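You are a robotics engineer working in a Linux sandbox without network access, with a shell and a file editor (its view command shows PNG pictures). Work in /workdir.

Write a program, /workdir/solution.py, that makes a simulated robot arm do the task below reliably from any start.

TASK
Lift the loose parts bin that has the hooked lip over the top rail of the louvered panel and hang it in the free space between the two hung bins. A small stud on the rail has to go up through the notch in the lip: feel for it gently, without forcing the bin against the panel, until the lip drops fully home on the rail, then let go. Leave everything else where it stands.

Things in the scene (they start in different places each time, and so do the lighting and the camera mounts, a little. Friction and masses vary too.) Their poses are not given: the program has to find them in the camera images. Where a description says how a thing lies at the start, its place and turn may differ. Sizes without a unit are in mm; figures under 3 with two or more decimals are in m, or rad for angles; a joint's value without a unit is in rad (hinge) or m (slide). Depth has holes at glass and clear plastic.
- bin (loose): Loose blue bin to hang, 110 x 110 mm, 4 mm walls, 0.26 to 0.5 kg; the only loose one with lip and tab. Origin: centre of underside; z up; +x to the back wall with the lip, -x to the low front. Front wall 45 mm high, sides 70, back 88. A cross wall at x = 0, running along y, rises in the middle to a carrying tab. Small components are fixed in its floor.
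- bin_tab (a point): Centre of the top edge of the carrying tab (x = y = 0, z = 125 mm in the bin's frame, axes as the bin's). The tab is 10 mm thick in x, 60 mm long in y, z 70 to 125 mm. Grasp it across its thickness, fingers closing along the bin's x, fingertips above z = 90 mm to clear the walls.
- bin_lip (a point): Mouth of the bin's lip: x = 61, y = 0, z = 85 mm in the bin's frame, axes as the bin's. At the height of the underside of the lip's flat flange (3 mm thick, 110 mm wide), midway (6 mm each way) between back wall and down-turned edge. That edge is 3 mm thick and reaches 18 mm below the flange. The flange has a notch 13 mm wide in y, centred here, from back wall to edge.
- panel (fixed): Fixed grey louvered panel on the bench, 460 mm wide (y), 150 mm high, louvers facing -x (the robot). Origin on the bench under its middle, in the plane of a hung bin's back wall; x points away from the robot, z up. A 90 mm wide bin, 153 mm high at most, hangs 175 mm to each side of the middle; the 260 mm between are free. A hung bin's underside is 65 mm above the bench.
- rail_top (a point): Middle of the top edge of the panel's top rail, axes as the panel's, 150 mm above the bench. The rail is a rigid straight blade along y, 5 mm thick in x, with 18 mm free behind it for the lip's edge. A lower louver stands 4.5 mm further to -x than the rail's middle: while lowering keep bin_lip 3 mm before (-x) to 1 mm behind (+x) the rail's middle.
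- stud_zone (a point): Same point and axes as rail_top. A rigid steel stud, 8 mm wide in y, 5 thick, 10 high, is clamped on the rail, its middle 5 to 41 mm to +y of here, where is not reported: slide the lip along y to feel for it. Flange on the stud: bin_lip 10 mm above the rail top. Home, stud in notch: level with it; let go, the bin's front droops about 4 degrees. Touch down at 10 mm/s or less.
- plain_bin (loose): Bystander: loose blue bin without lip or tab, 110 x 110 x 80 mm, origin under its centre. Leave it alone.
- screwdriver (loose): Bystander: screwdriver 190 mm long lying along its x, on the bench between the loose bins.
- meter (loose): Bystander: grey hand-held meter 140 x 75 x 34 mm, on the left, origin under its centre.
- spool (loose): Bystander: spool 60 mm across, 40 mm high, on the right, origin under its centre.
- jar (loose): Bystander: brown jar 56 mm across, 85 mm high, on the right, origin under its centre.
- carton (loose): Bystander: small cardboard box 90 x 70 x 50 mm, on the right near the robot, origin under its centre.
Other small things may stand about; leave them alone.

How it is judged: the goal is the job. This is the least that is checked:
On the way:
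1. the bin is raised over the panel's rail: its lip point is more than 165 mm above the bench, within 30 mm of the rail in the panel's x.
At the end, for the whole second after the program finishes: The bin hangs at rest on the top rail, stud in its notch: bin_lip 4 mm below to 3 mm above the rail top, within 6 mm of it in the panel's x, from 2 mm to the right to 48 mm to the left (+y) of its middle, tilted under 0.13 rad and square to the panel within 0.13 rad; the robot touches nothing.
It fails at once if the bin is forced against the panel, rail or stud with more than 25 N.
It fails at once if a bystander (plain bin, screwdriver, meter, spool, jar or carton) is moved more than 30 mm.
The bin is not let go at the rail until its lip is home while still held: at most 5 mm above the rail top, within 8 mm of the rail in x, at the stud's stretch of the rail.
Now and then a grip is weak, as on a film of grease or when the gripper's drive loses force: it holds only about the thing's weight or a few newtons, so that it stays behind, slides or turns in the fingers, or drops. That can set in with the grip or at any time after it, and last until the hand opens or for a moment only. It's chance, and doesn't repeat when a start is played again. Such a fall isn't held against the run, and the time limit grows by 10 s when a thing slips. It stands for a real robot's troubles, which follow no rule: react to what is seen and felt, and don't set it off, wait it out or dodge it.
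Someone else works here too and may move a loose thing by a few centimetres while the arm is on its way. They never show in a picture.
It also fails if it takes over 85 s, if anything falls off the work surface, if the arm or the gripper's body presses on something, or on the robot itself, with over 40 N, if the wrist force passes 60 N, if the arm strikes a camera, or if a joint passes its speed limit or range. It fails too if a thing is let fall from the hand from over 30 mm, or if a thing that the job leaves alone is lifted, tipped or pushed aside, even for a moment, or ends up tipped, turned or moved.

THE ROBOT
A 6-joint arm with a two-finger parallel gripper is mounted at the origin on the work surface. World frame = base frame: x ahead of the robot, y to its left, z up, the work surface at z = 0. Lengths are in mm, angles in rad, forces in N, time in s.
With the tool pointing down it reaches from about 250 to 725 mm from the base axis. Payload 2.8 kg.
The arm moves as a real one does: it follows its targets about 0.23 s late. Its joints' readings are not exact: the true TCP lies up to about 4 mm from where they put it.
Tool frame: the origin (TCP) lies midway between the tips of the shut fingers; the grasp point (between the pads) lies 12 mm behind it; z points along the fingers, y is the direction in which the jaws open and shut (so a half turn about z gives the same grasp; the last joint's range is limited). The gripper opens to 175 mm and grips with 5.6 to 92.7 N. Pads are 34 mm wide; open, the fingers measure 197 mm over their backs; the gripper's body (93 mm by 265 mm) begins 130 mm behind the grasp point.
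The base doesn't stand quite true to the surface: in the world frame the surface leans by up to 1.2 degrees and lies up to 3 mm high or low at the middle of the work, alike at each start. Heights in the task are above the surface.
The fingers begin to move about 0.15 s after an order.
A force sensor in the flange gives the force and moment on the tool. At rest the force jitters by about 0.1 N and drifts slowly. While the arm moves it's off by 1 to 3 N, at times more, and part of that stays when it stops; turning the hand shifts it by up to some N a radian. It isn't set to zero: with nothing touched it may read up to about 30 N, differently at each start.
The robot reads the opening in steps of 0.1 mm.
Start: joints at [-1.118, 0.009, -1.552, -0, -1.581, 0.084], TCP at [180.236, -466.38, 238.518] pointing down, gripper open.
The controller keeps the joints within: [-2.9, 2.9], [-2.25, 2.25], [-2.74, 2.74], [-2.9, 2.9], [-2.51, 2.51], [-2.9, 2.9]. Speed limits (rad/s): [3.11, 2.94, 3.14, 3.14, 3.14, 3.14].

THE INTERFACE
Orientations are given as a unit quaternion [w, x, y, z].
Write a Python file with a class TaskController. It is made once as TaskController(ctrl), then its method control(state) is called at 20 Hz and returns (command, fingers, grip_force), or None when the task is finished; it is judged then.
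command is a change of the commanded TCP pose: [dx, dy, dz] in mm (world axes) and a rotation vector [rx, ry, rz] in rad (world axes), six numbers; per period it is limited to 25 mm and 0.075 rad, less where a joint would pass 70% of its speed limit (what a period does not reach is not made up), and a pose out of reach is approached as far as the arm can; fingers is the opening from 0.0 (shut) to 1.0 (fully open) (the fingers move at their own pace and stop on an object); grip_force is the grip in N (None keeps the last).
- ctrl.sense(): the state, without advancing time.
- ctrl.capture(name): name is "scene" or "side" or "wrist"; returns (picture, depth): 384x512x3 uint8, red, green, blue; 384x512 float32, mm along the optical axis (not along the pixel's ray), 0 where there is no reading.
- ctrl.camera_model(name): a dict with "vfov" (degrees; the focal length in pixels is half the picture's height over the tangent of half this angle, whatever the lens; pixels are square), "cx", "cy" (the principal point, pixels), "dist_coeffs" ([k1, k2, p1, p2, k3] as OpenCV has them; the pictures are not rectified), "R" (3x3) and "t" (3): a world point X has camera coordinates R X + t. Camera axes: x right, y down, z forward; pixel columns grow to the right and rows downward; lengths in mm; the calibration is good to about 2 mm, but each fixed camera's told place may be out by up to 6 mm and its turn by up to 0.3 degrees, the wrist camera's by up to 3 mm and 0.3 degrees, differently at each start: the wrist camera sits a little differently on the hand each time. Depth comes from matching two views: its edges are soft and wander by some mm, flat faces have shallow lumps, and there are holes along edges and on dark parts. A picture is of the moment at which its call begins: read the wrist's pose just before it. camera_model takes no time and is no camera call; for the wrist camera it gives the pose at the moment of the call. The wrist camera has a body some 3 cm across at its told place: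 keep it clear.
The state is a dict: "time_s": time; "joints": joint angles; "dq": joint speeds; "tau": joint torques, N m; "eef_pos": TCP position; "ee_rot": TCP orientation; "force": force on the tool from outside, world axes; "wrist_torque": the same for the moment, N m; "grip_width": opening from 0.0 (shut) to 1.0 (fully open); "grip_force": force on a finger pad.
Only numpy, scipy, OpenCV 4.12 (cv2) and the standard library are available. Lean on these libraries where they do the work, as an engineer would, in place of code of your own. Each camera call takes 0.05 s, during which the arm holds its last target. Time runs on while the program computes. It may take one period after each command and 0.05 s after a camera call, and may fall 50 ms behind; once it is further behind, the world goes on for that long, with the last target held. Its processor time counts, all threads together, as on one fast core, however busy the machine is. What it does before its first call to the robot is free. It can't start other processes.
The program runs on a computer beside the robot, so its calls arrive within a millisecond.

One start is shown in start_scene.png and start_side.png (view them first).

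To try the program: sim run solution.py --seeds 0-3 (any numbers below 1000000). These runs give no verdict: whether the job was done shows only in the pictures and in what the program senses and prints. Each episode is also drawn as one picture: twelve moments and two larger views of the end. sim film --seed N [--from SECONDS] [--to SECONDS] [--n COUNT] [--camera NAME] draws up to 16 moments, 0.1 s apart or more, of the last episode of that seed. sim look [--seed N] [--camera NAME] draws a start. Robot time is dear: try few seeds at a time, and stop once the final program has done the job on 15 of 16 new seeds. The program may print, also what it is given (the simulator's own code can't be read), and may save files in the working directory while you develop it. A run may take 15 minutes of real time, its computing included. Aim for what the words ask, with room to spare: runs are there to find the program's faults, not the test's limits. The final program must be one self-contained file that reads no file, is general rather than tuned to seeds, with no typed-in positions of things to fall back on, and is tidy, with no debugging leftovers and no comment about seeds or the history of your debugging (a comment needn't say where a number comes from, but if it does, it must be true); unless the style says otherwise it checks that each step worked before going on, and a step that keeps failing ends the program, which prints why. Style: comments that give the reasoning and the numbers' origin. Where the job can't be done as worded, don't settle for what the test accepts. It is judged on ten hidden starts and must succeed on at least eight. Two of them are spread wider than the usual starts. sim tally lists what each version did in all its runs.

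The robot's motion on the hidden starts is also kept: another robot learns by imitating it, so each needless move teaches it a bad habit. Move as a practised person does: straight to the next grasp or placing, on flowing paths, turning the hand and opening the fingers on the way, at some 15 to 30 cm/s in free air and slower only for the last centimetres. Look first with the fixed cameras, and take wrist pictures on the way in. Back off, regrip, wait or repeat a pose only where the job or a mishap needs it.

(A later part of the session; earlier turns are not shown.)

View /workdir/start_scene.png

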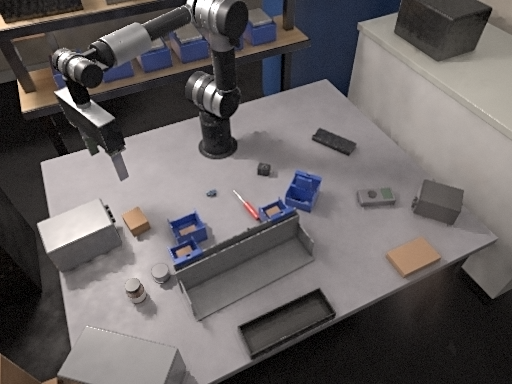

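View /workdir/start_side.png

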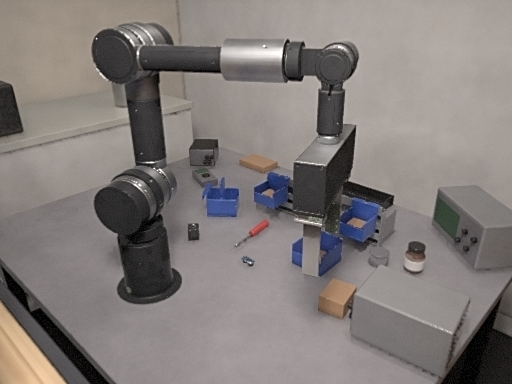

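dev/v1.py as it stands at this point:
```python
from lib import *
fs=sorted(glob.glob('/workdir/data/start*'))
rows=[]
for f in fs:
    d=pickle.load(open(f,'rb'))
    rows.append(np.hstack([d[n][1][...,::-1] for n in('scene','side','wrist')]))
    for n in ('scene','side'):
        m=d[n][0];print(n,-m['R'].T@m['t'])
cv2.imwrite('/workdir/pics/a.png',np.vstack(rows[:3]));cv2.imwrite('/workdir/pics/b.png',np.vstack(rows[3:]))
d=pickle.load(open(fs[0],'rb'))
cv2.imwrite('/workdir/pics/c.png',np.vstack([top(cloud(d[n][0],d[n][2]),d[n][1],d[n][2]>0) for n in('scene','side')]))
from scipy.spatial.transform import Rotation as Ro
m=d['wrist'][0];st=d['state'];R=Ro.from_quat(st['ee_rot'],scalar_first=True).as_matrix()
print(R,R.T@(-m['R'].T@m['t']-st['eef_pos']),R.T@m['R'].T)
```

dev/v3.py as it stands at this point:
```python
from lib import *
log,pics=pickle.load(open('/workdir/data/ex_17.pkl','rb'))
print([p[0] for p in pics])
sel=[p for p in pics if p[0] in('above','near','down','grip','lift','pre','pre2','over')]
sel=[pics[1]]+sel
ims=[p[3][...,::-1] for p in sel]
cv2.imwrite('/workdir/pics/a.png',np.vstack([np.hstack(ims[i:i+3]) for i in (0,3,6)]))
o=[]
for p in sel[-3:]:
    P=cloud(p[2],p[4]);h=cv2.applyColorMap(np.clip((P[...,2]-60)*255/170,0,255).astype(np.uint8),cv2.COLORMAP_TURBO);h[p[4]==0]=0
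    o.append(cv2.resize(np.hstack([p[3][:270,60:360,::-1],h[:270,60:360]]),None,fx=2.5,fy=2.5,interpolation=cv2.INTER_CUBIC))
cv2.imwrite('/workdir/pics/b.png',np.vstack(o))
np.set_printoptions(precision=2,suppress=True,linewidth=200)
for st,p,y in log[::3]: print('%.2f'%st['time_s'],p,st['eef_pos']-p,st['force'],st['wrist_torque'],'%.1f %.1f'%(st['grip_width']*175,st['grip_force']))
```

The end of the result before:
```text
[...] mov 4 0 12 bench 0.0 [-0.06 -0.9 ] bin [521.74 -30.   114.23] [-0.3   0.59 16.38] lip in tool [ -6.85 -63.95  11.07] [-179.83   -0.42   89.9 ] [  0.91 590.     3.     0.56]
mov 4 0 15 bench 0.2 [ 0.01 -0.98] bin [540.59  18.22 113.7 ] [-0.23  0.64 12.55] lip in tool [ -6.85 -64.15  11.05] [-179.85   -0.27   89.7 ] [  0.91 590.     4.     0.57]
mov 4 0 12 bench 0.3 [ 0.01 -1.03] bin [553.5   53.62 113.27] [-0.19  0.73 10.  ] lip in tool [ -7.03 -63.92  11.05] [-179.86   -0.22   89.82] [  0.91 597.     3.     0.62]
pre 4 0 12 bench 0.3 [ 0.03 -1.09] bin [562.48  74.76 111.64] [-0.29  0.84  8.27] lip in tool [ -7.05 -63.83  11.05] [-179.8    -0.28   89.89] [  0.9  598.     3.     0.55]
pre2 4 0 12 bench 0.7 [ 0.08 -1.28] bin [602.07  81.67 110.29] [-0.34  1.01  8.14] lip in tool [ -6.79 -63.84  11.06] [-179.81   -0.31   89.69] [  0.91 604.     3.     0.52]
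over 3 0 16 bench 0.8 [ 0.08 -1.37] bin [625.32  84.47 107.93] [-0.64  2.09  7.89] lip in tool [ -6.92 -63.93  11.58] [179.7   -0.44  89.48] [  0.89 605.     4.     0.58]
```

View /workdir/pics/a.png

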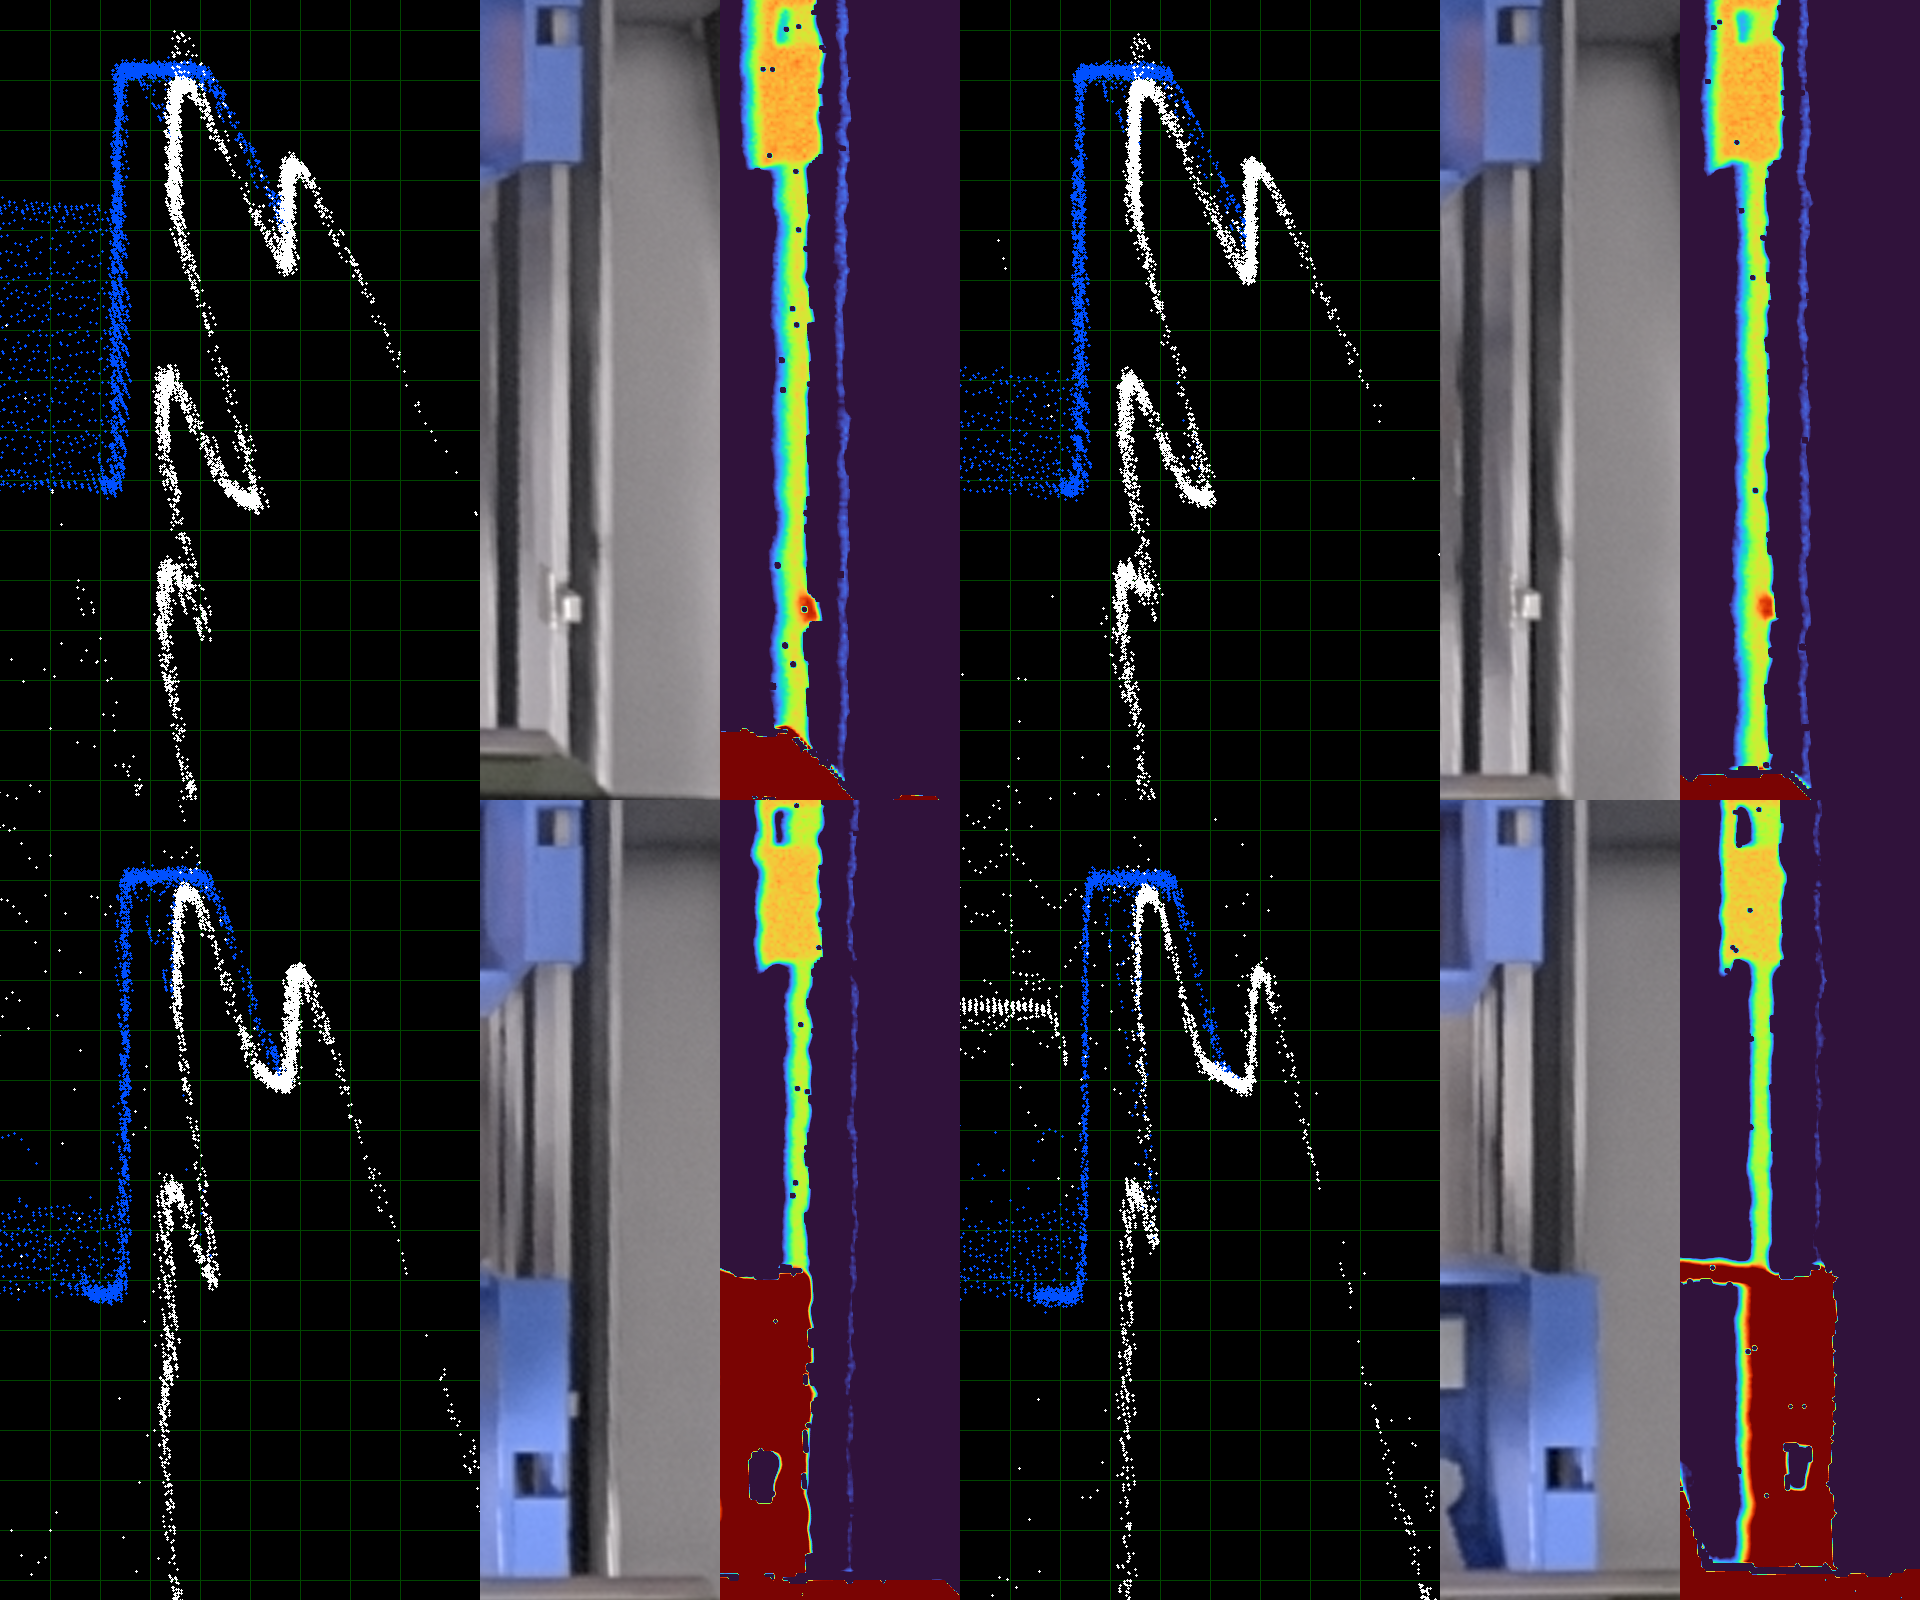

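```bash
cd /workdir; cat > solution.py <<'E'
"""Hang the lipped parts bin on the top rail of the louvered panel.

1. The fixed cameras give the bench's lean and rough places of panel and bin.
2. The wrist camera follows the bin on the way in, since someone may move it.
3. While the bin is carried, the wrist camera measures both the lip in the hand and the rail,
   so that the camera's mounting error and the arm's joint errors drop out of their difference.
4. The lip is lowered by feel where the stud was seen, and slid along if it lands on the stud.
5. The fingers open once touch and picture agree that the lip is home.

Units: mm, rad, N, s. Poses are in the bench frame (the world frame levelled to the bench), save
where a name says otherwise. The rail frame has the panel's axes and its origin at rail_top.
"""
import itertools
from collections import deque

import cv2
import numpy as np
from scipy.optimize import least_squares
from scipy.spatial import cKDTree
from scipy.spatial.transform import Rotation

cv2.setNumThreads(1)

# ---- Sizes from the task description ----
PERIOD = 0.05
FULL_OPENING = 175.0
LIP = np.array([61.0, 0.0, 85.0])
TAB_TOP = 125.0
RAIL_HEIGHT = 150.0
RAIL_HALF = 2.5
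STUD_HEIGHT = 10.0
STUD_ZONE = (5.0, 41.0)
HUNG_INNER = 130.0          # |y| of the hung bins' inner sides
# The bin as boxes (x0, x1, y0, y1, z0, z1). The cross wall's size is read from wrist depth.
BIN_BOXES = np.array([
    [-55, 55, -55, 55, 0, 4],                                   # floor
    [-55, -51, -55, 55, 0, 45], [51, 55, -55, 55, 0, 88],       # front, back
    [-55, 55, -55, -51, 0, 70], [-55, 55, 51, 55, 0, 70],       # sides
    [-4, 4, -55, 55, 0, 70], [-5, 5, -30, 30, 70, 125],         # cross wall, tab
    [51, 70, -55, -6.5, 85, 88], [51, 70, 6.5, 55, 85, 88],     # flange, either side of the notch
    [67, 70, -55, 55, 67, 88]], float)                          # down-turned edge

# ---- Choices ----
GRASP_Z = 96.0              # fingertips in the bin: above 90 by more than the camera's 3 mm error
APPROACH_OPENING = 70.0     # 30 mm to spare on each side of the tab
RELEASE_OPENING = 40.0      # the tab swings some 3 mm as the bin droops
GRIP_FORCE = 60.0           # two thirds of the most, so that pressing on the lip cannot turn the tab
LOOK_Z = 235.0              # fingertip height in free flight, 75 mm over the stud
LIP_X = -1.0                # middle of the allowed -3 to +1 mm
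HOVER = 37.0                # lip over the rail: the 18 mm edge clears the 10 mm stud by 9 mm
CREEP_FROM = 16.0           # 6 mm over the stud: room for the lagging arm to slow down
HOME_BELOW = 4.0            # parts home (0) from resting on the stud (10); the task allows 5
FREE_SPEED = 260.0
TOUCH_SPEED = 9.0           # the task allows 10 mm/s
SLIDE_SPEED = 7.0           # the notch leaves 5 mm of play; the arm runs on 2 mm when told to stop
TOUCH_FORCE = 3.0           # well over the 0.5 N of noise seen in slow moves
SLIDE_FORCE = 5.0           # a fifth of the 25 N allowed
LOOK_EVERY = 0.25
ATTEMPTS = 4


class Mishap(Exception):
    """A step did not work. The bin is not in the hand, so the job can start over."""


class GiveUp(Exception):
    """The job cannot go on safely."""


# ======================================== Geometry ========================================

class Pose:
    """A rigid transform with rotation matrix R and position p."""

    def __init__(self, R=np.eye(3), p=(0, 0, 0)):
        self.R, self.p = R, np.asarray(p, float)

    def __call__(self, points):
        return np.asarray(points) @ self.R.T + self.p

    def __mul__(self, other):
        return Pose(self.R @ other.R, self(other.p))

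    def inv(self):
        return Pose(self.R.T, -self.p @ self.R)

    def rotvec(self):
        return cv2.Rodrigues(self.R)[0].ravel()

    def yaw(self):
        return np.arctan2(self.R[1, 0], self.R[0, 0])

    def tilt(self):
        return np.arccos(np.clip(self.R[2, 2], -1, 1))

    def gap(self, other):
        """Distance and angle to another pose."""
        step = self.inv() * other
        return np.linalg.norm(step.p), np.linalg.norm(step.rotvec())

    def toward(self, other, share):
        step = self.inv() * other
        return self * turned(share * step.rotvec(), share * step.p)


def turned(rotvec, p=(0, 0, 0)):
    return Pose(cv2.Rodrigues(np.asarray(rotvec, float))[0], p)


def upright(x=0.0, y=0.0, z=0.0, yaw=0.0):
    return turned([0, 0, yaw], [x, y, z])


def wrap(angle):
    return (angle + np.pi) % (2 * np.pi) - np.pi


def inside(points, lo, hi):
    return ((points > lo) & (points < hi)).all(1)


def thin(points, count):
    """At most `count` of the points, evenly picked."""
    return points[np.linspace(0, len(points) - 1, min(count, len(points))).astype(int)]


def detour(start, goal, centre, radius, side):
    """The point to head for so as to pass a circle on the way from start to goal (all 2-D).

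    side is +1 to go round it anticlockwise, -1 for clockwise.
    """
    to_centre, to_goal = centre - start, goal - start
    distance, length = np.linalg.norm(to_centre), np.linalg.norm(to_goal)
    radius = min(radius, np.linalg.norm(goal - centre))
    # From inside the circle, the heading turns outward by up to 1 rad more than the tangent.
    clear = np.arcsin(min(radius / distance, 1)) + np.clip((radius - distance) / 40, 0, 1)
    bearing = np.arctan2(to_centre[1], to_centre[0])
    off = -side * wrap(np.arctan2(to_goal[1], to_goal[0]) - bearing)
    if abs(off) >= clear or length ** 2 < max(distance ** 2 - radius ** 2, 30 ** 2):
        return goal
    heading = bearing - side * clear
    return start + length * np.array([np.cos(heading), np.sin(heading)])


AT_LIP = Pose(p=LIP)
POINT_DOWN = turned([np.pi, 0, 0])


# ========================================= Vision =========================================

class View:
    """One colour and depth picture, giving points in the bench frame."""

    def __init__(self, model, rgb, depth, bench):
        focal = rgb.shape[0] / 2 / np.tan(np.radians(model["vfov"]) / 2)
        self.K = np.array([[focal, 0, model["cx"]], [0, focal, model["cy"]], [0, 0, 1]])
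        self.distortion = np.asarray(model["dist_coeffs"], float)
        self.camera = bench.inv() * Pose(np.asarray(model["R"]), model["t"]).inv()
        self.depth = depth
        # Blue's lead over the other channels, as a share of it, holds in light and in shade.
        red, green, blue = cv2.split(rgb.astype(np.float32))
        self.blue = blue - np.maximum(red, green) > 0.22 * (blue + 12)

    def points(self, mask=True, step=1):
        rows, cols = np.multiply(np.nonzero((mask & (self.depth > 0))[::step, ::step]), step)
        if not len(rows):
            return np.zeros((0, 3))
        pixels = np.c_[cols, rows].astype(float)[:, None]
        rays = cv2.undistortPoints(pixels, self.K, self.distortion)[:, 0]
        return self.camera(np.c_[rays, np.ones(len(rays))] * self.depth[rows, cols, None])

    def window(self, frame, lo, hi):
        """Mask of the pixels in which a box, given in `frame`, appears."""
        corners = self.camera.inv()(frame(list(itertools.product(*zip(lo, hi)))))
        pixels = cv2.projectPoints(corners, np.zeros(3), np.zeros(3), self.K, None)[0]
        mask = np.zeros(self.depth.shape, np.uint8)
        return cv2.fillConvexPoly(mask, cv2.convexHull(pixels.astype(np.int32)), 1) > 0

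    def bench_plane(self):
        """The bench's slopes in x and y, and its height at the middle of the work."""
        middle = np.array([450, 0, 0])
        p = self.points(step=8) - middle
        p = p[inside(p, [-400, -600, -30], [400, 600, 30])]
        if len(p) < 100:
            raise GiveUp("the bench is not in view")
        terms, keep = np.c_[p[:, :2], np.ones(len(p))], slice(None)
        for band in (10, 6, 4, 3, 3):       # closing in on the depth noise of 1 to 2 mm
            plane = np.linalg.lstsq(terms[keep], p[keep, 2], rcond=None)[0]
            keep = abs(p[:, 2] - terms @ plane) < band
        return plane

    def rescaled(self):
        """Scale the depth to put the bench at z = 0: the fixed cameras are off by up to 12 mm."""
        height = self.camera.p[2]
        self.depth = self.depth * np.float32(height / (height - self.bench_plane()[2]))
        return self


def bin_distance(points):
    """Signed distance from points in the bin's frame to the bin's surface."""
    p = points.T[:, None]
    d = np.maximum(BIN_BOXES.T[0::2, :, None] - p, p - BIN_BOXES.T[1::2, :, None])
    return (np.sqrt((np.maximum(d, 0) ** 2).sum(0)) + np.minimum(d.max(0), 0)).min(0)


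# The same distance as a table, for trying thousands of poses within one period.
TABLE_LO, TABLE_STEP, TABLE_SHAPE = np.array([-90, -90, -20]), 2.5, (73, 73, 69)
TABLE = bin_distance(np.indices(TABLE_SHAPE).reshape(3, -1).T * TABLE_STEP + TABLE_LO).clip(0, 10)


def search_bin(cloud, guess, span=42.0):
    """The best pose on a grid of 6 mm and 10 degrees, any way round, within `span` of a guess."""
    local = guess.inv()(cloud)
    local = thin(local[(np.hypot(*local.T[:2]) < 85 + span) & (abs(local[:, 2] - 72) < 64)], 120)
    if len(local) < 30:
        return guess
    steps = np.arange(-span, span + 1, 6.0)
    shifts = np.array(list(itertools.product(steps, steps, [0])))
    trials = []
    for yaw in np.radians(np.arange(0, 360, 10)):
        cells = (upright(yaw=-yaw)(local) - TABLE_LO - shifts[:, None]) / TABLE_STEP + 0.5
        cost = TABLE[np.ravel_multi_index(cells.astype(int).T, TABLE_SHAPE, mode="clip")].mean(0)
        trials.append((cost.min(), yaw, cost.argmin()))
    _, yaw, shift = min(trials)
    return guess * upright(yaw=yaw) * Pose(p=shifts[shift])


def fit_bin(cloud, guess, noise=2.0):
    """Refine a pose against blue points. Gives None unless they really show the lipped bin."""
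    def near(pose):
        local = pose.inv()(cloud)
        return thin(local[inside(local, [-63, -63, -10], [78, 63, 135])], 500)

    def change(x):
        # Turning about the bin's middle, 0.02 rad to the unit, moves its walls about 1 mm.
        return upright(z=60) * turned(0.02 * x[3:], x[:3]) * upright(z=-60)

    pose = guess
    for _ in range(3):
        local = near(pose)
        if len(local) < 150:
            return None
        x = least_squares(lambda x: bin_distance(change(x).inv()(local)), np.zeros(6),
                          loss="soft_l1", f_scale=noise / 3, max_nfev=10, xtol=1e-2, ftol=1e-3).x
        pose = pose * change(x)
        if abs(x).max() < 4:                # else other points now lie near the bin
            break
    local = near(pose)
    on_bin = local[abs(bin_distance(local)) < noise]
    tab = inside(on_bin, [-10, -35, 90], [10, 35, 135]).sum()
    lip = inside(on_bin, [50, -60, 75], [75, 60, 95]).sum()
    # True fits have 85% of the points on the bin; the rest are its contents and soft edges.
    return pose if len(on_bin) > 0.7 * len(local) and min(tab, lip) >= 5 else None


def find_bin(view, rail, noise):
    """Look for the lipped bin anywhere in a view. Only its tab stands higher than 90 mm."""
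    cloud = view.points(view.blue)
    reach = np.hypot(*cloud.T[:2])
    cloud = cloud[(cloud[:, 0] > 0) & (reach > 180) & (reach < 850) & (cloud[:, 2] < 260)]
    mirrored = rail.inv()(cloud)
    mirrored[:, 1] = abs(mirrored[:, 1])
    # The hung bins are higher still: leave them out, with 20 to 30 mm for their soft edges.
    hung = inside(mirrored, [-125, HUNG_INNER - 20, -100], [40, 245, 40])
    high = thin(cloud[~hung & (cloud[:, 2] > 92)], 400)
    for _ in range(3):
        if len(high) < 4:
            break
        group = high[max(cKDTree(high).query_ball_point(high, 35), key=len)]
        x, y, _ = np.median(group, 0)
        lifted = max(0.0, np.percentile(group[:, 2], 95) - TAB_TOP)
        pose = fit_bin(cloud[~hung], search_bin(cloud[~hung], upright(x, y, lifted)), noise)
        if pose is not None:
            return pose
        high = high[np.hypot(high[:, 0] - x, high[:, 1] - y) > 35]
    return None


def find_panel(view):
    """A rough rail frame (to some 10 mm): the long straight ridge 150 mm above the bench."""
    p = view.points(step=2)
    p = p[inside(p, [300, -480, RAIL_HEIGHT - 20], [900, 480, RAIL_HEIGHT + 20])]
    if len(p) < 50:
        return None
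    ridge = p[:0]
    for yaw in np.radians(np.arange(-60, 61, 2)):
        x = upright(yaw=-yaw)(p)[:, 0]
        counts = (abs(x - thin(x, 40)[:, None]) < 20)
        best = counts[counts.sum(1).argmax()]
        ridge = max(ridge, p[best], key=len)
    dx, dy, x, y = cv2.fitLine(ridge[:, :2].astype(np.float32), cv2.DIST_HUBER, 0, 0.1, 0.01).ravel()
    frame = upright(x, y, RAIL_HEIGHT, np.arctan(-dx / dy))
    along = np.sort(frame.inv()(ridge)[:, 1])
    run = max(np.split(along, np.nonzero(np.diff(along) > 25)[0] + 1), key=len)
    if abs(np.ptp(run) - 460) > 60:         # the panel's width
        return None
    return frame * upright(y=(run[0] + run[-1]) / 2)


def measure_rail(view, rail):
    """Refine the rail frame in a wrist view. Gives (frame or None, stud's place or None)."""
    lo, hi = [-35, -200, -25], [35, 200, 16]
    window = view.window(rail, lo, hi)
    grey, blue = view.points(window & ~view.blue), view.points(window & view.blue)

    def refit(frame, points):
        line = cv2.fitLine(points[:, :2].astype(np.float32), cv2.DIST_HUBER, 0, 0.01, 0.001)
        dx, dy, x, y = line.ravel()
        return frame * upright(x - y * dx / dy, yaw=np.arctan(-dx / dy))

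    def free_stretch(frame):
        local = frame.inv()(grey)
        return local[inside(local, [lo[0], 12 - HUNG_INNER, lo[2]], [hi[0], HUNG_INNER - 12, hi[2]])]

    # The ridge first: the panel's back plate, the next highest thing, ends 15 mm lower.
    p = free_stretch(rail)
    ridge = p[abs(p[:, 2]) < 9]
    if len(ridge) < 200:
        return None, None
    top = np.percentile(ridge[:, 2], 90)
    rail = refit(rail, ridge[abs(ridge[:, 2] - top) < 2.5]) * upright(z=top)
    # Then the front face, which soft depth edges do not shift.
    p = free_stretch(rail)
    face = p[inside(p, [-5.5, -200, -20], [0.5, 200, -5])]
    if len(face) < 150 or np.ptp(np.percentile(face[:, 1], [5, 95])) < 90:
        return None, None
    rail = refit(rail, face) * upright(RAIL_HALF)
    # A hung bin's flange, 3 mm above the rail, ends at a known distance from the middle.
    p = rail.inv()(blue)
    flange = p[inside(p, [-9, -200, 0.5], [7, 200, 6.5]) & (abs(p[:, 1]) > HUNG_INNER - 25), 1]
    if len(flange) > 100:
        side = np.sign(np.median(flange))
        rail = rail * upright(y=side * (np.percentile(side * flange[side * flange > 0], 1) - HUNG_INNER))
    # The stud is a short bump on the ridge.
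    p = free_stretch(rail)
    bump = p[inside(p, [-4, STUD_ZONE[0] - 14, 4], [4, STUD_ZONE[1] + 14, STUD_HEIGHT + 3]), 1]
    if len(bump) < 8 or np.std(bump) > 4:
        return rail, None
    return rail, rail([0, np.mean(np.percentile(bump, [10, 90])), 0])


# ========================================= Motion =========================================

class Follower:
    """Moves some coordinates toward a goal that may change, with bounded speed and acceleration."""

    def __init__(self, value, speed, braking):
        self.value = np.array(value, float)
        self.goal, self.velocity = self.value.copy(), np.zeros_like(self.value)
        self.speed, self.braking = speed, braking
        self.beyond = 0.0       # the way still to go after the goal, if that is a passing point

    def aim(self, goal, speed, beyond=0.0):
        self.goal, self.speed, self.beyond = np.array(goal, float), speed, beyond

    def hold(self, value):
        self.value = np.array(value, float)
        self.velocity[:] = 0
        self.aim(value, self.speed)

    def left(self):
        return np.linalg.norm(self.goal - self.value)

    def advance(self, dt):
        # The braking parabola, eased at its foot so that the last step does not overshoot.
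        ease = self.braking * PERIOD
        speed = np.sqrt(2 * self.braking * (self.left() + self.beyond) + ease ** 2) - ease
        wanted = (self.goal - self.value) / max(self.left(), 1e-9) * min(speed, self.speed)
        change = wanted - self.velocity
        self.velocity += change * min(1, 1.6 * self.braking * dt / max(np.linalg.norm(change), 1e-9))
        self.value += self.velocity * dt


class Arm:
    """The commanded TCP pose. Travel, height and turn run side by side, so the paths flow."""

    def __init__(self, tool):
        self.xy = Follower(tool.p[:2], FREE_SPEED, 450.0)
        self.z = Follower(tool.p[2:], FREE_SPEED, 500.0)
        self.turn = Follower(self.angles(tool), 1.1, 2.2)
        self.sent = tool

    @staticmethod
    def angles(tool):
        """Two small tilts and the yaw of a hand that points down."""
        return Rotation.from_matrix((tool * POINT_DOWN).R).as_euler("XYZ")

    def pose(self):
        R = Rotation.from_euler("XYZ", self.turn.value).as_matrix()
        return Pose(R, np.r_[self.xy.value, self.z.value]) * POINT_DOWN

    def turn_to(self, tool):
        # Pointing down, joint 6 is the bearing of the TCP less the yaw: keep it off +-pi.
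        angles, bearing = self.angles(tool), np.arctan2(tool.p[1], tool.p[0])
        angles[2] = bearing - wrap(bearing - angles[2])
        self.turn.aim(angles, 1.1)

    def move_to(self, tool, speed=FREE_SPEED, z_speed=FREE_SPEED):
        self.xy.aim(tool.p[:2], speed)
        self.z.aim(tool.p[2:], z_speed)
        self.turn_to(tool)

    def stop_at(self, tool):
        """Take back the lead that the target has over the lagging arm."""
        self.xy.hold(tool.p[:2])
        self.z.hold(tool.p[2:])
        self.turn.aim(self.turn.value, self.turn.speed)

    def arrived(self, within=0.5):
        return max(self.xy.left(), self.z.left()) < within and self.turn.left() < 0.01

    def advance(self, elapsed):
        """One period's change of position and orientation.

        Time lost to a picture is made up by half, which evens the speed and still keeps the
        step (20 mm, 0.07 rad) under the limits at which the robot would cut it short.
        """
        for _ in range(3 if elapsed > 1.5 * PERIOD else 2):
            self.xy.advance(PERIOD / 2)
            self.z.advance(PERIOD / 2)
        for _ in range(2):
            self.turn.advance(PERIOD / 2)
        pose = self.pose()
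        step = pose.p - self.sent.p
        step *= min(1, 24 / max(np.linalg.norm(step), 1e-9))
        turn = (pose * self.sent.inv()).rotvec()
        self.sent = Pose(pose.R, self.sent.p + step)
        return step, turn


# ========================================== Task ==========================================

class TaskController:
    """Each step of the job is a generator that sets the arm's goals and yields once a period."""

    def __init__(self, ctrl):
        self.ctrl = ctrl
        self.plan = self.job()
        self.bench = Pose()
        self.arm = None
        self.opening = FULL_OPENING
        self.forces = deque(maxlen=7)
        self.commanded_at = self.looked_at = 0.0
        self.rail = None
        self.rail_sightings = 0
        self.studs = []
        self.held = None            # the lip's frame in the tool frame
        self.picked_from = None     # the tool's pose at the grasp

    def control(self, state):
        self.read(state)
        self.forces.append(self.bench.R.T @ state["force"])
        try:
            next(self.plan)
        except StopIteration:
            return None
        except GiveUp as reason:
            print(f"Stopped: {reason}")
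            return None
        now = self.ctrl.sense()["time_s"]
        step, turn = self.arm.advance(now - self.commanded_at)
        self.commanded_at = now
        command = np.r_[self.bench.R @ step, self.bench.R @ turn]
        return command, self.opening / FULL_OPENING, GRIP_FORCE

    # ---- Senses ----

    def read(self, state):
        R = Rotation.from_quat(state["ee_rot"], scalar_first=True).as_matrix()
        self.tool = self.bench.inv() * Pose(R, state["eef_pos"])
        self.time = state["time_s"]
        self.width = state["grip_width"] * FULL_OPENING
        self.pinch = state["grip_force"]

    def look(self, camera="wrist"):
        self.read(self.ctrl.sense())
        self.looked_at = self.time
        model = self.ctrl.camera_model(camera)
        return View(model, *self.ctrl.capture(camera), self.bench)

    def look_due(self, interval=LOOK_EVERY):
        return self.time - self.looked_at > interval - PERIOD / 2

    def tare(self):
        """The force reading of the last third of a second; its zero wanders as the arm moves."""
        return np.median(self.forces, axis=0)

    def lip(self):
        """The held lip's pose in the rail frame."""
        return self.rail.inv() * self.tool * self.held

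    def tool_for_lip(self, x, y, z):
        return self.rail * upright(x, y, z) * self.held.inv()

    def stud_y(self):
        """Where to try for the stud: where it was seen, else at one end of its zone."""
        if not self.studs:
            return STUD_ZONE[0] + 1
        return self.rail.inv()(np.median(self.studs[-3:], axis=0))[1]

    def check_hold(self, view=None):
        """Raise a Mishap if the bin has gone. Given a wrist view, follow it in the fingers."""
        if self.width < 5:          # half the tab's thickness
            raise Mishap("the bin slipped out of the fingers")
        if view is None:
            return False
        cloud, expected = view.points(view.blue, step=2), self.tool * self.held * AT_LIP.inv()
        pose = fit_bin(cloud, expected) or fit_bin(cloud, expected * upright(z=-15))
        if pose is None:
            return False
        seen = self.tool.inv() * pose * AT_LIP
        shift, angle = self.held.gap(seen)
        # Differences within the fit's scatter are averaged; anything more is a real slip.
        self.held = self.held.toward(seen, 0.4) if shift < 1.5 and angle < 0.025 else seen
        return True

    def hold_is_poor(self):
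        """Whether the bin has slid or turned by more than the hand can make up for."""
        tool = AT_LIP * self.held.inv()
        return tool.p[2] > TAB_TOP - 12 or (tool * POINT_DOWN).tilt() > 0.3

    def watch_rail(self, view):
        rail, stud = measure_rail(view, self.rail)
        if rail is not None:
            # Later pictures are taken nearer to the final pose, so they weigh more.
            self.rail = self.rail.toward(rail, 0.6 if self.rail_sightings else 1.0)
            self.rail_sightings += 1
        if stud is not None:
            self.studs.append(stud)

    def periods(self, seconds, what):
        """Count periods, giving up if a step takes far longer than it should."""
        deadline = self.time + seconds
        while self.time < deadline:
            yield
        raise GiveUp(f"{what} did not finish in {seconds:.0f} s")

    # ---- The job ----

    def job(self):
        pose = self.survey()
        for _ in range(ATTEMPTS):
            try:
                yield from self.pick(pose)
                yield from self.carry()
                yield from self.hang()
                yield from self.release()
            except Mishap as mishap:
                print(f"{self.time:.1f} s: {mishap}")
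            pose = yield from self.relocate()
            if self.hangs_home(pose):
                print(f"{self.time:.1f} s: the bin hangs home on the rail")
                return
        raise GiveUp(f"the bin is not hung after {ATTEMPTS} attempts")

    def survey(self):
        """Find the bench's lean, the panel and the bin from where the arm stands."""
        views = [self.look(camera) for camera in ("scene", "side", "wrist")]
        # Each camera's turn is out by up to 0.3 degrees; their mean is better.
        slope_x, slope_y, _ = np.mean([view.bench_plane() for view in views], axis=0)
        self.bench = upright(450) * turned([slope_y, -slope_x, 0]) * upright(-450)
        for view in views:
            view.camera = self.bench.inv() * view.camera
        self.read(self.ctrl.sense())
        self.arm = Arm(self.tool)
        scene, side = views[0].rescaled(), views[1].rescaled()
        self.rail = find_panel(scene) or find_panel(self.look("scene").rescaled())
        if self.rail is None:
            raise GiveUp("the panel was not found")
        pose = find_bin(scene, self.rail, 6.0) or find_bin(side, self.rail, 6.0)
        if pose is None:
            raise GiveUp("the bin with the lip was not found")
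        return upright(*pose.p[:2], yaw=pose.yaw())

    def grasp_pose(self, pose, side):
        """Jaws along the bin's x; `side` picks one of the two equal grasps."""
        if pose.tilt() < 0.04:      # it stands flat: the bench's lean is known better than its own
            pose = upright(*pose([0, 0, GRASP_Z]), pose.yaw()) * upright(z=-GRASP_Z)
        return pose * upright(z=GRASP_Z, yaw=side * np.pi / 2) * POINT_DOWN

    def choose_side(self, pose):
        """The grasp with the least turning from here to the rail, within joint 6's range."""
        def cost(side):
            joint6 = wrap(np.arctan2(pose.p[1], pose.p[0]) - pose.yaw() - side * np.pi / 2)
            at_bin = np.arctan2(pose.p[1], pose.p[0]) - joint6
            at_rail = self.rail.yaw() + side * np.pi / 2
            turning = abs(at_bin - self.arm.turn.value[2]) + 2 * abs(at_rail - at_bin)
            return turning + 100 * (abs(joint6) > 2.6)      # 0.3 rad inside its limit
        return min((-1, 1), key=cost)

    def pick(self, pose):
        """Fly to the tab in one move, correcting from wrist pictures, and grip it."""
        arm, side = self.arm, self.choose_side(pose)
        self.opening = APPROACH_OPENING
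        seen_at, unseen, zero = -np.inf, 0, self.tare()
        for _ in self.periods(15, "the approach to the bin"):
            grasp = self.grasp_pose(pose, side)
            offset = grasp.inv()(self.tool.p)
            if np.hypot(*offset[:2]) < 200 and offset[2] < -25 and self.look_due(0.2):
                view = self.look()
                cloud = view.points(view.blue, step=2)
                found = fit_bin(cloud, pose) if seen_at > 0 else None
                found = found or fit_bin(cloud, search_bin(cloud, pose))
                if found is not None:
                    if abs(wrap(found.yaw() - pose.yaw())) > 0.5:
                        side = self.choose_side(found)
                    pose, seen_at, unseen = found, self.time, 0
                    grasp = self.grasp_pose(pose, side)
                elif arm.xy.left() < 5:
                    unseen += 1
                    if unseen > 3:
                        raise Mishap("the bin is not where it was seen")

            # The hand comes down a funnel. Its neck, 20 mm over the tab, is passed only when
            # the hand is lined up with a bin that the latest picture showed.
            arm.turn_to(grasp)
            offset = grasp.inv()(arm.pose().p)
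            aside = np.hypot(*offset[:2])
            neck = TAB_TOP - GRASP_Z + 20
            if aside < 6 and arm.turn.left() < 0.1 and seen_at == self.looked_at:
                above = 0.0
            else:
                above = neck + max(0.0, aside - 20) * 0.8
            goal = grasp([0, 0, -min(above, max(-offset[2] - 15, 0) if above == 0 else neck)])
            side_of_base = np.sign(goal[1] - arm.xy.value[1]) or 1
            # The arm cannot reach within 250 mm of its base: swing round at 340 mm.
            arm.xy.aim(detour(arm.xy.value, goal[:2], np.zeros(2), 340, side_of_base), FREE_SPEED)
            height = min(grasp.p[2] + above, max(LOOK_Z, grasp.p[2] + neck + 25))
            arm.z.aim([height], 150 if -offset[2] > neck else 90)

            if self.tool.p[2] > grasp.p[2] + neck - 10:
                zero = self.tare()
            elif np.linalg.norm(self.forces[-1] - zero) > 10:
                arm.stop_at(self.tool)
                raise Mishap("the fingers met something on the way down")
            # The fingers start 0.15 s late, by when the last 4 mm have been covered.
            if above == 0 and grasp.gap(self.tool)[0] < 4:
                break

        arm.move_to(grasp, 90, 90)
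        self.opening = 0.0
        widths = deque(maxlen=2)
        for _ in self.periods(3, "closing the fingers"):
            yield
            widths.append(self.width)
            if self.width < 5 or (self.pinch > 1 and len(widths) == 2 and np.ptp(widths) < 0.3):
                break
        if not 7 < self.width < 14:     # the tab is 10 mm thick
            raise Mishap(f"the fingers closed to {self.width:.0f} mm, not on the tab")
        self.picked_from = self.tool
        self.held = grasp.inv() * pose * AT_LIP

    def carry(self):
        """Lift the bin and bring it round the hung bins until its lip hovers over the rail."""
        arm, unseen = self.arm, 0
        self.rail_sightings = min(self.rail_sightings, 1)
        waited, zero = 0, self.tare()
        for _ in self.periods(15, "carrying the bin to the rail"):
            self.check_hold()
            x, y, z = self.lip().p
            by_rail = x > -190 and abs(y) < 140
            if self.tool.p[2] > self.picked_from.p[2] + 15 and self.look_due(0.2 if by_rail else 0.4):
                view = self.look()
                unseen = 0 if self.check_hold(view) else unseen + 1
                if unseen > 2 or self.hold_is_poor():
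                    yield from self.put_back("the bin has shifted in the fingers")
                if by_rail and x < -30:
                    self.watch_rail(view)

            goal = self.tool_for_lip(LIP_X, self.stud_y(), HOVER)
            arm.z.aim(goal.p[2:], 200)
            # Straight up until the underside is about as high as the tallest bystander, 85 mm.
            if arm.z.left() < 25:
                if not self.steer_to_rail(goal, self.rail_sightings >= 2 and (self.studs or waited > 15)):
                    waited += arm.xy.left() < 2
                    if waited > 40:
                        yield from self.put_back("the wrist camera does not find the rail")
            if x < -25:
                zero = self.tare()
            elif np.linalg.norm(self.forces[-1] - zero) > 12:
                arm.stop_at(self.tool)
                return
            if goal.gap(self.tool)[0] < 2.5 and arm.arrived():
                return
            yield

    def steer_to_rail(self, goal, measured):
        """Aim for a point on the line into the gap that slides inward as the bin lines up."""
        arm = self.arm
        here, end = self.rail.inv()(arm.pose().p)[:2], self.rail.inv()(goal.p)[:2]
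        # A hung bin fits in a circle of 66 mm, the turning bin in one of 78 mm; 16 mm to spare.
        hung = np.array([-48, np.copysign(HUNG_INNER + 45, here[1])])
        if np.linalg.norm(here - hung) > 150 or abs(here[1]) < 60:
            arm.turn_to(goal)
        turn_left = abs(wrap(goal.yaw() - arm.pose().yaw()))
        # Stand off until turned square, and by 45 mm, with the stud still in sight, until measured.
        wait = max(np.interp(turn_left, [0.03, 0.5], [0, 115]), 0 if measured else 45)
        back = max(wait, np.interp(abs(here[1] - end[1]), [4, 50], [0, 115]))
        aim = end - [back, 0]
        if abs(here[1]) > 70:
            aim = detour(here, aim, hung, 160, np.sign(hung[1]))
        speed = np.interp(np.linalg.norm(end - here), [20, 90, 200], [60, 130, FREE_SPEED])
        arm.xy.aim(self.rail([*aim, 0])[:2], speed, back - wait)
        return measured

    def put_back(self, why):
        """Set the bin down where it was picked up, the one place known to be free."""
        raise GiveUp(why)
        yield

    def hang(self):
        """Lower the lip home. If it catches high up, its x was off: try a little to each side."""
        for x in (LIP_X, LIP_X + 2.5, LIP_X - 2.5):
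            if (yield from self.seat(x)):
                return
            print(f"{self.time:.1f} s: the lip caught {self.lip().p[2]:.0f} mm above the rail")
            self.arm.move_to(self.tool_for_lip(x, self.lip().p[1], HOVER), 20, 60)
            for _ in self.periods(4, "raising the lip"):
                yield
                self.check_hold()
                if self.arm.arrived():
                    break
        yield from self.put_back("the lip does not go home on the rail")

    def seat(self, x):
        """Feel the lip down; while it rests on the stud, slide. True once it is home."""
        arm, y, zero = self.arm, self.stud_y(), self.tare()
        # A stud that was seen is close by: try 6 mm each way before the whole zone.
        ends = [STUD_ZONE[1] + 4, STUD_ZONE[0] - 4]
        sweep = [y + 6, y - 6] + ends if self.studs else ends
        resting = tared = False
        for _ in self.periods(30, "feeling for the stud"):
            self.check_hold(self.look() if self.look_due(0.5) else None)
            lip = self.lip().p
            target = (self.rail.inv() * arm.pose() * self.held).p
            push_x, _, load = self.rail.R.T @ (np.mean(list(self.forces)[-2:], axis=0) - zero)
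            if not tared and lip[2] < CREEP_FROM - 2 and abs(load) < 2:
                zero, tared = self.tare(), True
            if abs(push_x) > 4:         # rubbing on the rail or a louver: give way at 2 mm/s
                x += np.copysign(0.1, push_x)

            if load > TOUCH_FORCE and not resting:
                arm.z.hold(self.tool.p[2:] - 0.5)
                resting = True
                if lip[2] > STUD_HEIGHT + 4:
                    return False
            elif resting and load < TOUCH_FORCE - 1:
                resting, y = False, target[1]

            if resting and lip[2] < HOME_BELOW:
                if self.check_hold(self.look()) and self.lip().p[2] < HOME_BELOW:
                    return True
            elif resting:
                if abs(target[1] - sweep[0]) < 0.3:
                    sweep.pop(0)
                    if not sweep:
                        return False
                arm.move_to(self.tool_for_lip(x, sweep[0], target[2]), SLIDE_SPEED)
                arm.z.aim(arm.z.value + 0.02 * (load - SLIDE_FORCE), TOUCH_SPEED)
            else:
                lined_up = np.hypot(target[0] - x, target[1] - y) < 1 or target[2] < HOVER - 5
                speed = np.interp(target[2], [CREEP_FROM, CREEP_FROM + 5], [TOUCH_SPEED, 25])
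                arm.move_to(self.tool_for_lip(x, y, -6 if lined_up else HOVER), 20, speed)
            yield

    def release(self):
        self.arm.stop_at(self.tool)
        self.opening = RELEASE_OPENING
        for _ in self.periods(2, "opening the fingers"):
            yield
            if self.width > RELEASE_OPENING - 15:
                return

    def relocate(self):
        """Open, rise clear of the tab and see where the bin is now."""
        arm = self.arm
        self.opening = max(self.opening, RELEASE_OPENING)
        arm.xy.aim(arm.xy.value + 0.15 * arm.xy.velocity, FREE_SPEED)
        arm.z.aim([max(LOOK_Z, arm.z.value[0] + 60)], 180)
        for _ in self.periods(4, "rising from the bin"):
            yield
            if arm.arrived() and arm.pose().gap(self.tool)[0] < 6:
                break
        pose = find_bin(self.look(), self.rail, 2.0)
        for camera in ("scene", "side"):
            pose = pose or find_bin(self.look(camera).rescaled(), self.rail, 6.0)
        if pose is None:
            raise GiveUp("the bin is lost from sight")
        return pose

    def hangs_home(self, pose):
        lip = self.rail.inv() * pose * AT_LIP
        x, y, z = lip.p
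        return abs(x) < 6 and -2 < y < 48 and abs(z) < HOME_BELOW and lip.gap(Pose())[1] < 0.13
E
python3 - <<'E'
import re
s=open('/workdir/solution.py').read()
s=s.replace("""grasp.gap(self.tool)[0] < 4:
                break
""","""grasp.gap(self.tool)[0] < 4:
                break
            yield
""")
open('/workdir/solution.py','w').write(s)
E
cat > dev/off.py <<'E'
import sys; sys.path.insert(0,'/workdir')
from solution import *
import pickle,glob,time
np.set_printoptions(precision=2,suppress=True,linewidth=200)
class C:
    def __init__(s,d):s.d=d
    def sense(s):return s.d['state']
    def camera_model(s,n):return s.d[n][0]
    def capture(s,n):return s.d[n][1:]
for f in sorted(glob.glob('/workdir/data/start*')):
    d=pickle.load(open(f,'rb'));T=TaskController(C(d));t=time.time()
    try:
        p=T.survey();print('%.3f'%(time.time()-t),np.degrees(T.bench.rotvec()),T.rail.p,round(T.rail.yaw(),3),p.p,round(np.degrees(p.yaw())),T.choose_side(p))
    except GiveUp as e:print(e)
    for n in('scene','side'):
        p=find_bin(T.look(n).rescaled(),T.rail,6.);print('    ',n,p and (p.p,np.degrees(p.rotvec())))
d=pickle.load(open(sorted(glob.glob('/workdir/data/start*'))[2],'rb'));T=TaskController(C(d));T.survey()
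log,pics=pickle.load(open('/workdir/data/ex_17.pkl','rb'))
for tag,st,m,rgb,dep in pics[-9:-2]:
    t=time.time();r,s=measure_rail(View(m,rgb,dep,T.bench),T.rail);print(tag,'%.3f'%(time.time()-t),r and (r.p,r.yaw()),s, s is not None and r.inv()(s))
v=View(*pics[-5][2:],T.bench);r,_=measure_rail(v,T.rail);q=r.inv()(v.points(v.blue));q=q[(q[:,1]<-120)&(q[:,2]>-80)];print(np.percentile(q,[.5,99.5],axis=0))
E
python3 dev/off.py
```

```text
the panel was not found
Traceback (most recent call last):
  File "/workdir/dev/off.py", line 16, in <module>
    p=find_bin(T.look(n).rescaled(),T.rail,6.);print('    ',n,p and (p.p,np.degrees(p.rotvec())))
  File "/workdir/solution.py", line 261, in find_bin
    mirrored = rail.inv()(cloud)
               ^^^^^^^^
AttributeError: 'NoneType' object has no attribute 'inv'
```

```bash
cd /workdir; cat > dev/t.py <<'E'
exec(open('/workdir/dev/off.py').read().split('for f in')[0])
for f in sorted(glob.glob('/workdir/data/start*')):
    d=pickle.load(open(f,'rb'));T=TaskController(C(d))
    try:T.survey()
    except GiveUp as e:print(e)
    v=T.look('scene').rescaled();print(v.bench_plane())
    p=v.points(step=2);p=p[inside(p,[300,-480,130],[900,480,170])];print(len(p),np.percentile(p,[0,5,50,95,100],axis=0).T, np.sort(np.diff(np.sort(p[:,1])))[-3:])
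E
python3 dev/t.py
```

```text
the panel was not found
[ 0.   -0.    0.01]
185 [[ 615.08  629.31  646.63  887.69  899.35]
 [-479.65 -471.11 -131.14  161.22  183.11]
 [ 130.04  130.5   141.19  152.93  157.05]] [  8.91  26.32 187.26]
[-0.    0.   -0.01]
206 [[ 628.59  646.66  691.86  885.97  899.59]
 [-479.32 -474.29 -126.27  168.93  191.9 ]
 [ 130.01  131.46  140.49  151.36  154.45]] [  8.94  10.67 206.64]
[ 0.    0.   -0.23]
161 [[ 647.37  657.91  704.63  891.1   898.37]
 [-479.73 -474.57  -61.66  256.42  285.76]
 [ 130.05  130.66  142.1   154.91  157.57]] [ 15.81  17.18 299.84]
[-0.    0.   -0.05]
198 [[ 522.28  539.41  576.18  889.88  899.57]
 [-479.43 -473.    -49.02  223.34  247.44]
 [ 130.04  130.52  139.17  154.96  158.5 ]] [  8.83   8.92 257.25]
the panel was not found
[-0.   -0.    0.01]
163 [[ 652.28  666.05  687.51  889.67  898.37]
 [-479.82 -473.65 -136.36  167.08  187.43]
 [ 130.01  130.77  140.3   152.85  157.53]] [ 12.77  28.07 204.37]
[-0.   -0.   -0.11]
187 [[ 628.47  643.63  682.03  888.21  898.7 ]
 [-479.56 -473.94  -45.16  250.61  278.65]
 [ 130.01  130.86  140.08  155.33  158.18]] [  8.8   10.23 296.86]
```

```bash
cd /workdir; python3 - <<'E'
s=open('solution.py').read()
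a=s.index('    p = view.points(step=2)\n    p = p[inside(p, [300');b=s.index('def measure_rail')
s=s[:a]+'''    lo, hi = [300, -500, RAIL_HEIGHT - 20], [850, 500, RAIL_HEIGHT + 20]
    p = view.points(view.window(Pose(), lo, hi))
    p = p[inside(p, lo, hi)]
    if len(p) < 100:
        return None
    ridge, frame = p[:0], None
    for yaw in np.radians(np.arange(-60, 61, 2)):
        x, y, _ = upright(yaw=-yaw)(p).T
        strips = abs(x - thin(x, 40)[:, None]) < 20
        strip = np.nonzero(strips[strips.sum(1).argmax()])[0]
        # Other tall things may stand in line with the panel: keep the longest unbroken run.
        strip = strip[np.argsort(y[strip])]
        run = max(np.split(strip, np.nonzero(np.diff(y[strip]) > 35)[0] + 1), key=len)
        ridge = max(ridge, p[run], key=len)
    frame = line_frame(ridge) * upright(z=RAIL_HEIGHT)
    ends = np.percentile(frame.inv()(ridge)[:, 1], [1, 99])
    if abs(np.ptp(ends) - 460) > 60:        # the panel's width
        return None
    return frame * upright(y=ends.mean())


'''.replace("ridge, frame = p[:0], None","ridge = p[:0]")+s[b:]
a=s.index('    def refit(frame, points)');b=s.index('    def free_stretch')
s=s[:a]+s[b:]
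s=s.replace("refit(rail, ridge[abs(ridge[:, 2] - top) < 2.5])","rail * line_frame(ridge[abs(ridge[:, 2] - top) < 2.5])").replace("refit(rail, face)","rail * line_frame(face)")
s=s.replace('''def find_panel(view):''','''def line_frame(points):
    """The upright frame, at y = z = 0, whose y axis is the line through points spread along y."""
    line = cv2.fitLine(points[:, :2].astype(np.float32), cv2.DIST_HUBER, 0, 0.01, 0.001)
    dx, dy, x, y = line.ravel()
    return upright(x - y * dx / dy, yaw=np.arctan(-dx / dy))


def find_panel(view):''')
open('solution.py','w').write(s)
E
python3 dev/off.py
```

```text
0.158 [-0.38 -0.93  0.  ] [645.18 -44.33 150.  ] 0.027 [358.27 302.57   0.  ] -53 1
     scene (array([358.27, 302.57,  -1.6 ]), array([  0.05,  -1.36, -52.65]))
     side None
0.143 [-0.16 -0.74  0.  ] [685.78 -32.98 150.  ] -0.162 [416.02 190.84   0.  ] 71 -1
     scene (array([416.02, 190.84,  12.59]), array([-5.37,  2.72, 70.93]))
     side (array([412.24, 175.33,   2.16]), array([-0.82,  2.81, 73.39]))
0.154 [-0.2  -0.87  0.  ] [691.81  61.5  150.  ] 0.144 [ 408.68 -346.85    0.  ] 38 -1
     scene (array([ 408.68, -346.85,    0.39]), array([-3.06, -2.24, 37.86]))
     side (array([ 383.79, -356.84,    2.61]), array([-1.19,  3.9 , 38.82]))
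0.175 [-0.17 -0.9  -0.  ] [568.21  26.53 150.  ] -0.124 [ 533.14 -325.43    0.  ] 66 -1
     scene (array([ 533.14, -325.43,    6.23]), array([ 1.77,  0.64, 66.34]))
     side None
0.108 [-0.22 -0.84 -0.  ] [686.2  -33.43 150.  ] -0.062 [461.48 135.87   0.  ] -34 -1
     scene (array([461.48, 135.87,  -4.73]), array([ -2.89,  -2.8 , -33.84]))
     side (array([459.41, 155.75,   4.87]), array([  3.2 ,   5.51, -33.27]))
0.164 [-0.18 -0.81  0.  ] [674.02  58.14 150.  ] -0.123 [444.49 402.15   0.  ] 53 -1
     scene (array([444.49, 402.15,  12.95]), array([-4.68,  5.48, 53.04]))
     side None
mov 0.013 (array([684.76,  66.44, 150.63]), np.float64(0.1598553518706467)) None False
mov 0.014 (array([685.08,  65.55, 150.61]), np.float64(0.1541759838037251)) [682.52  82.04 150.61] [ 0.   16.68  0.  ]
mov 0.014 (array([686.92,  66.02, 150.64]), np.float64(0.13854388706386087)) [684.55  83.01 150.64] [ 0.   17.16  0.  ]
mov 0.014 (array([686.39,  65.84, 150.52]), np.float64(0.1496651911875233)) [683.74  83.41 150.52] [ 0.   17.77  0.  ]
pre 0.015 (array([686.37,  65.83, 150.55]), np.float64(0.1508220304676797)) [683.69  83.48 150.55] [ 0.   17.85  0.  ]
pre2 0.010 None None False
over 0.011 None None False
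[[ -94.15 -215.93  -79.79]
 [  19.43 -127.53    3.52]]
```

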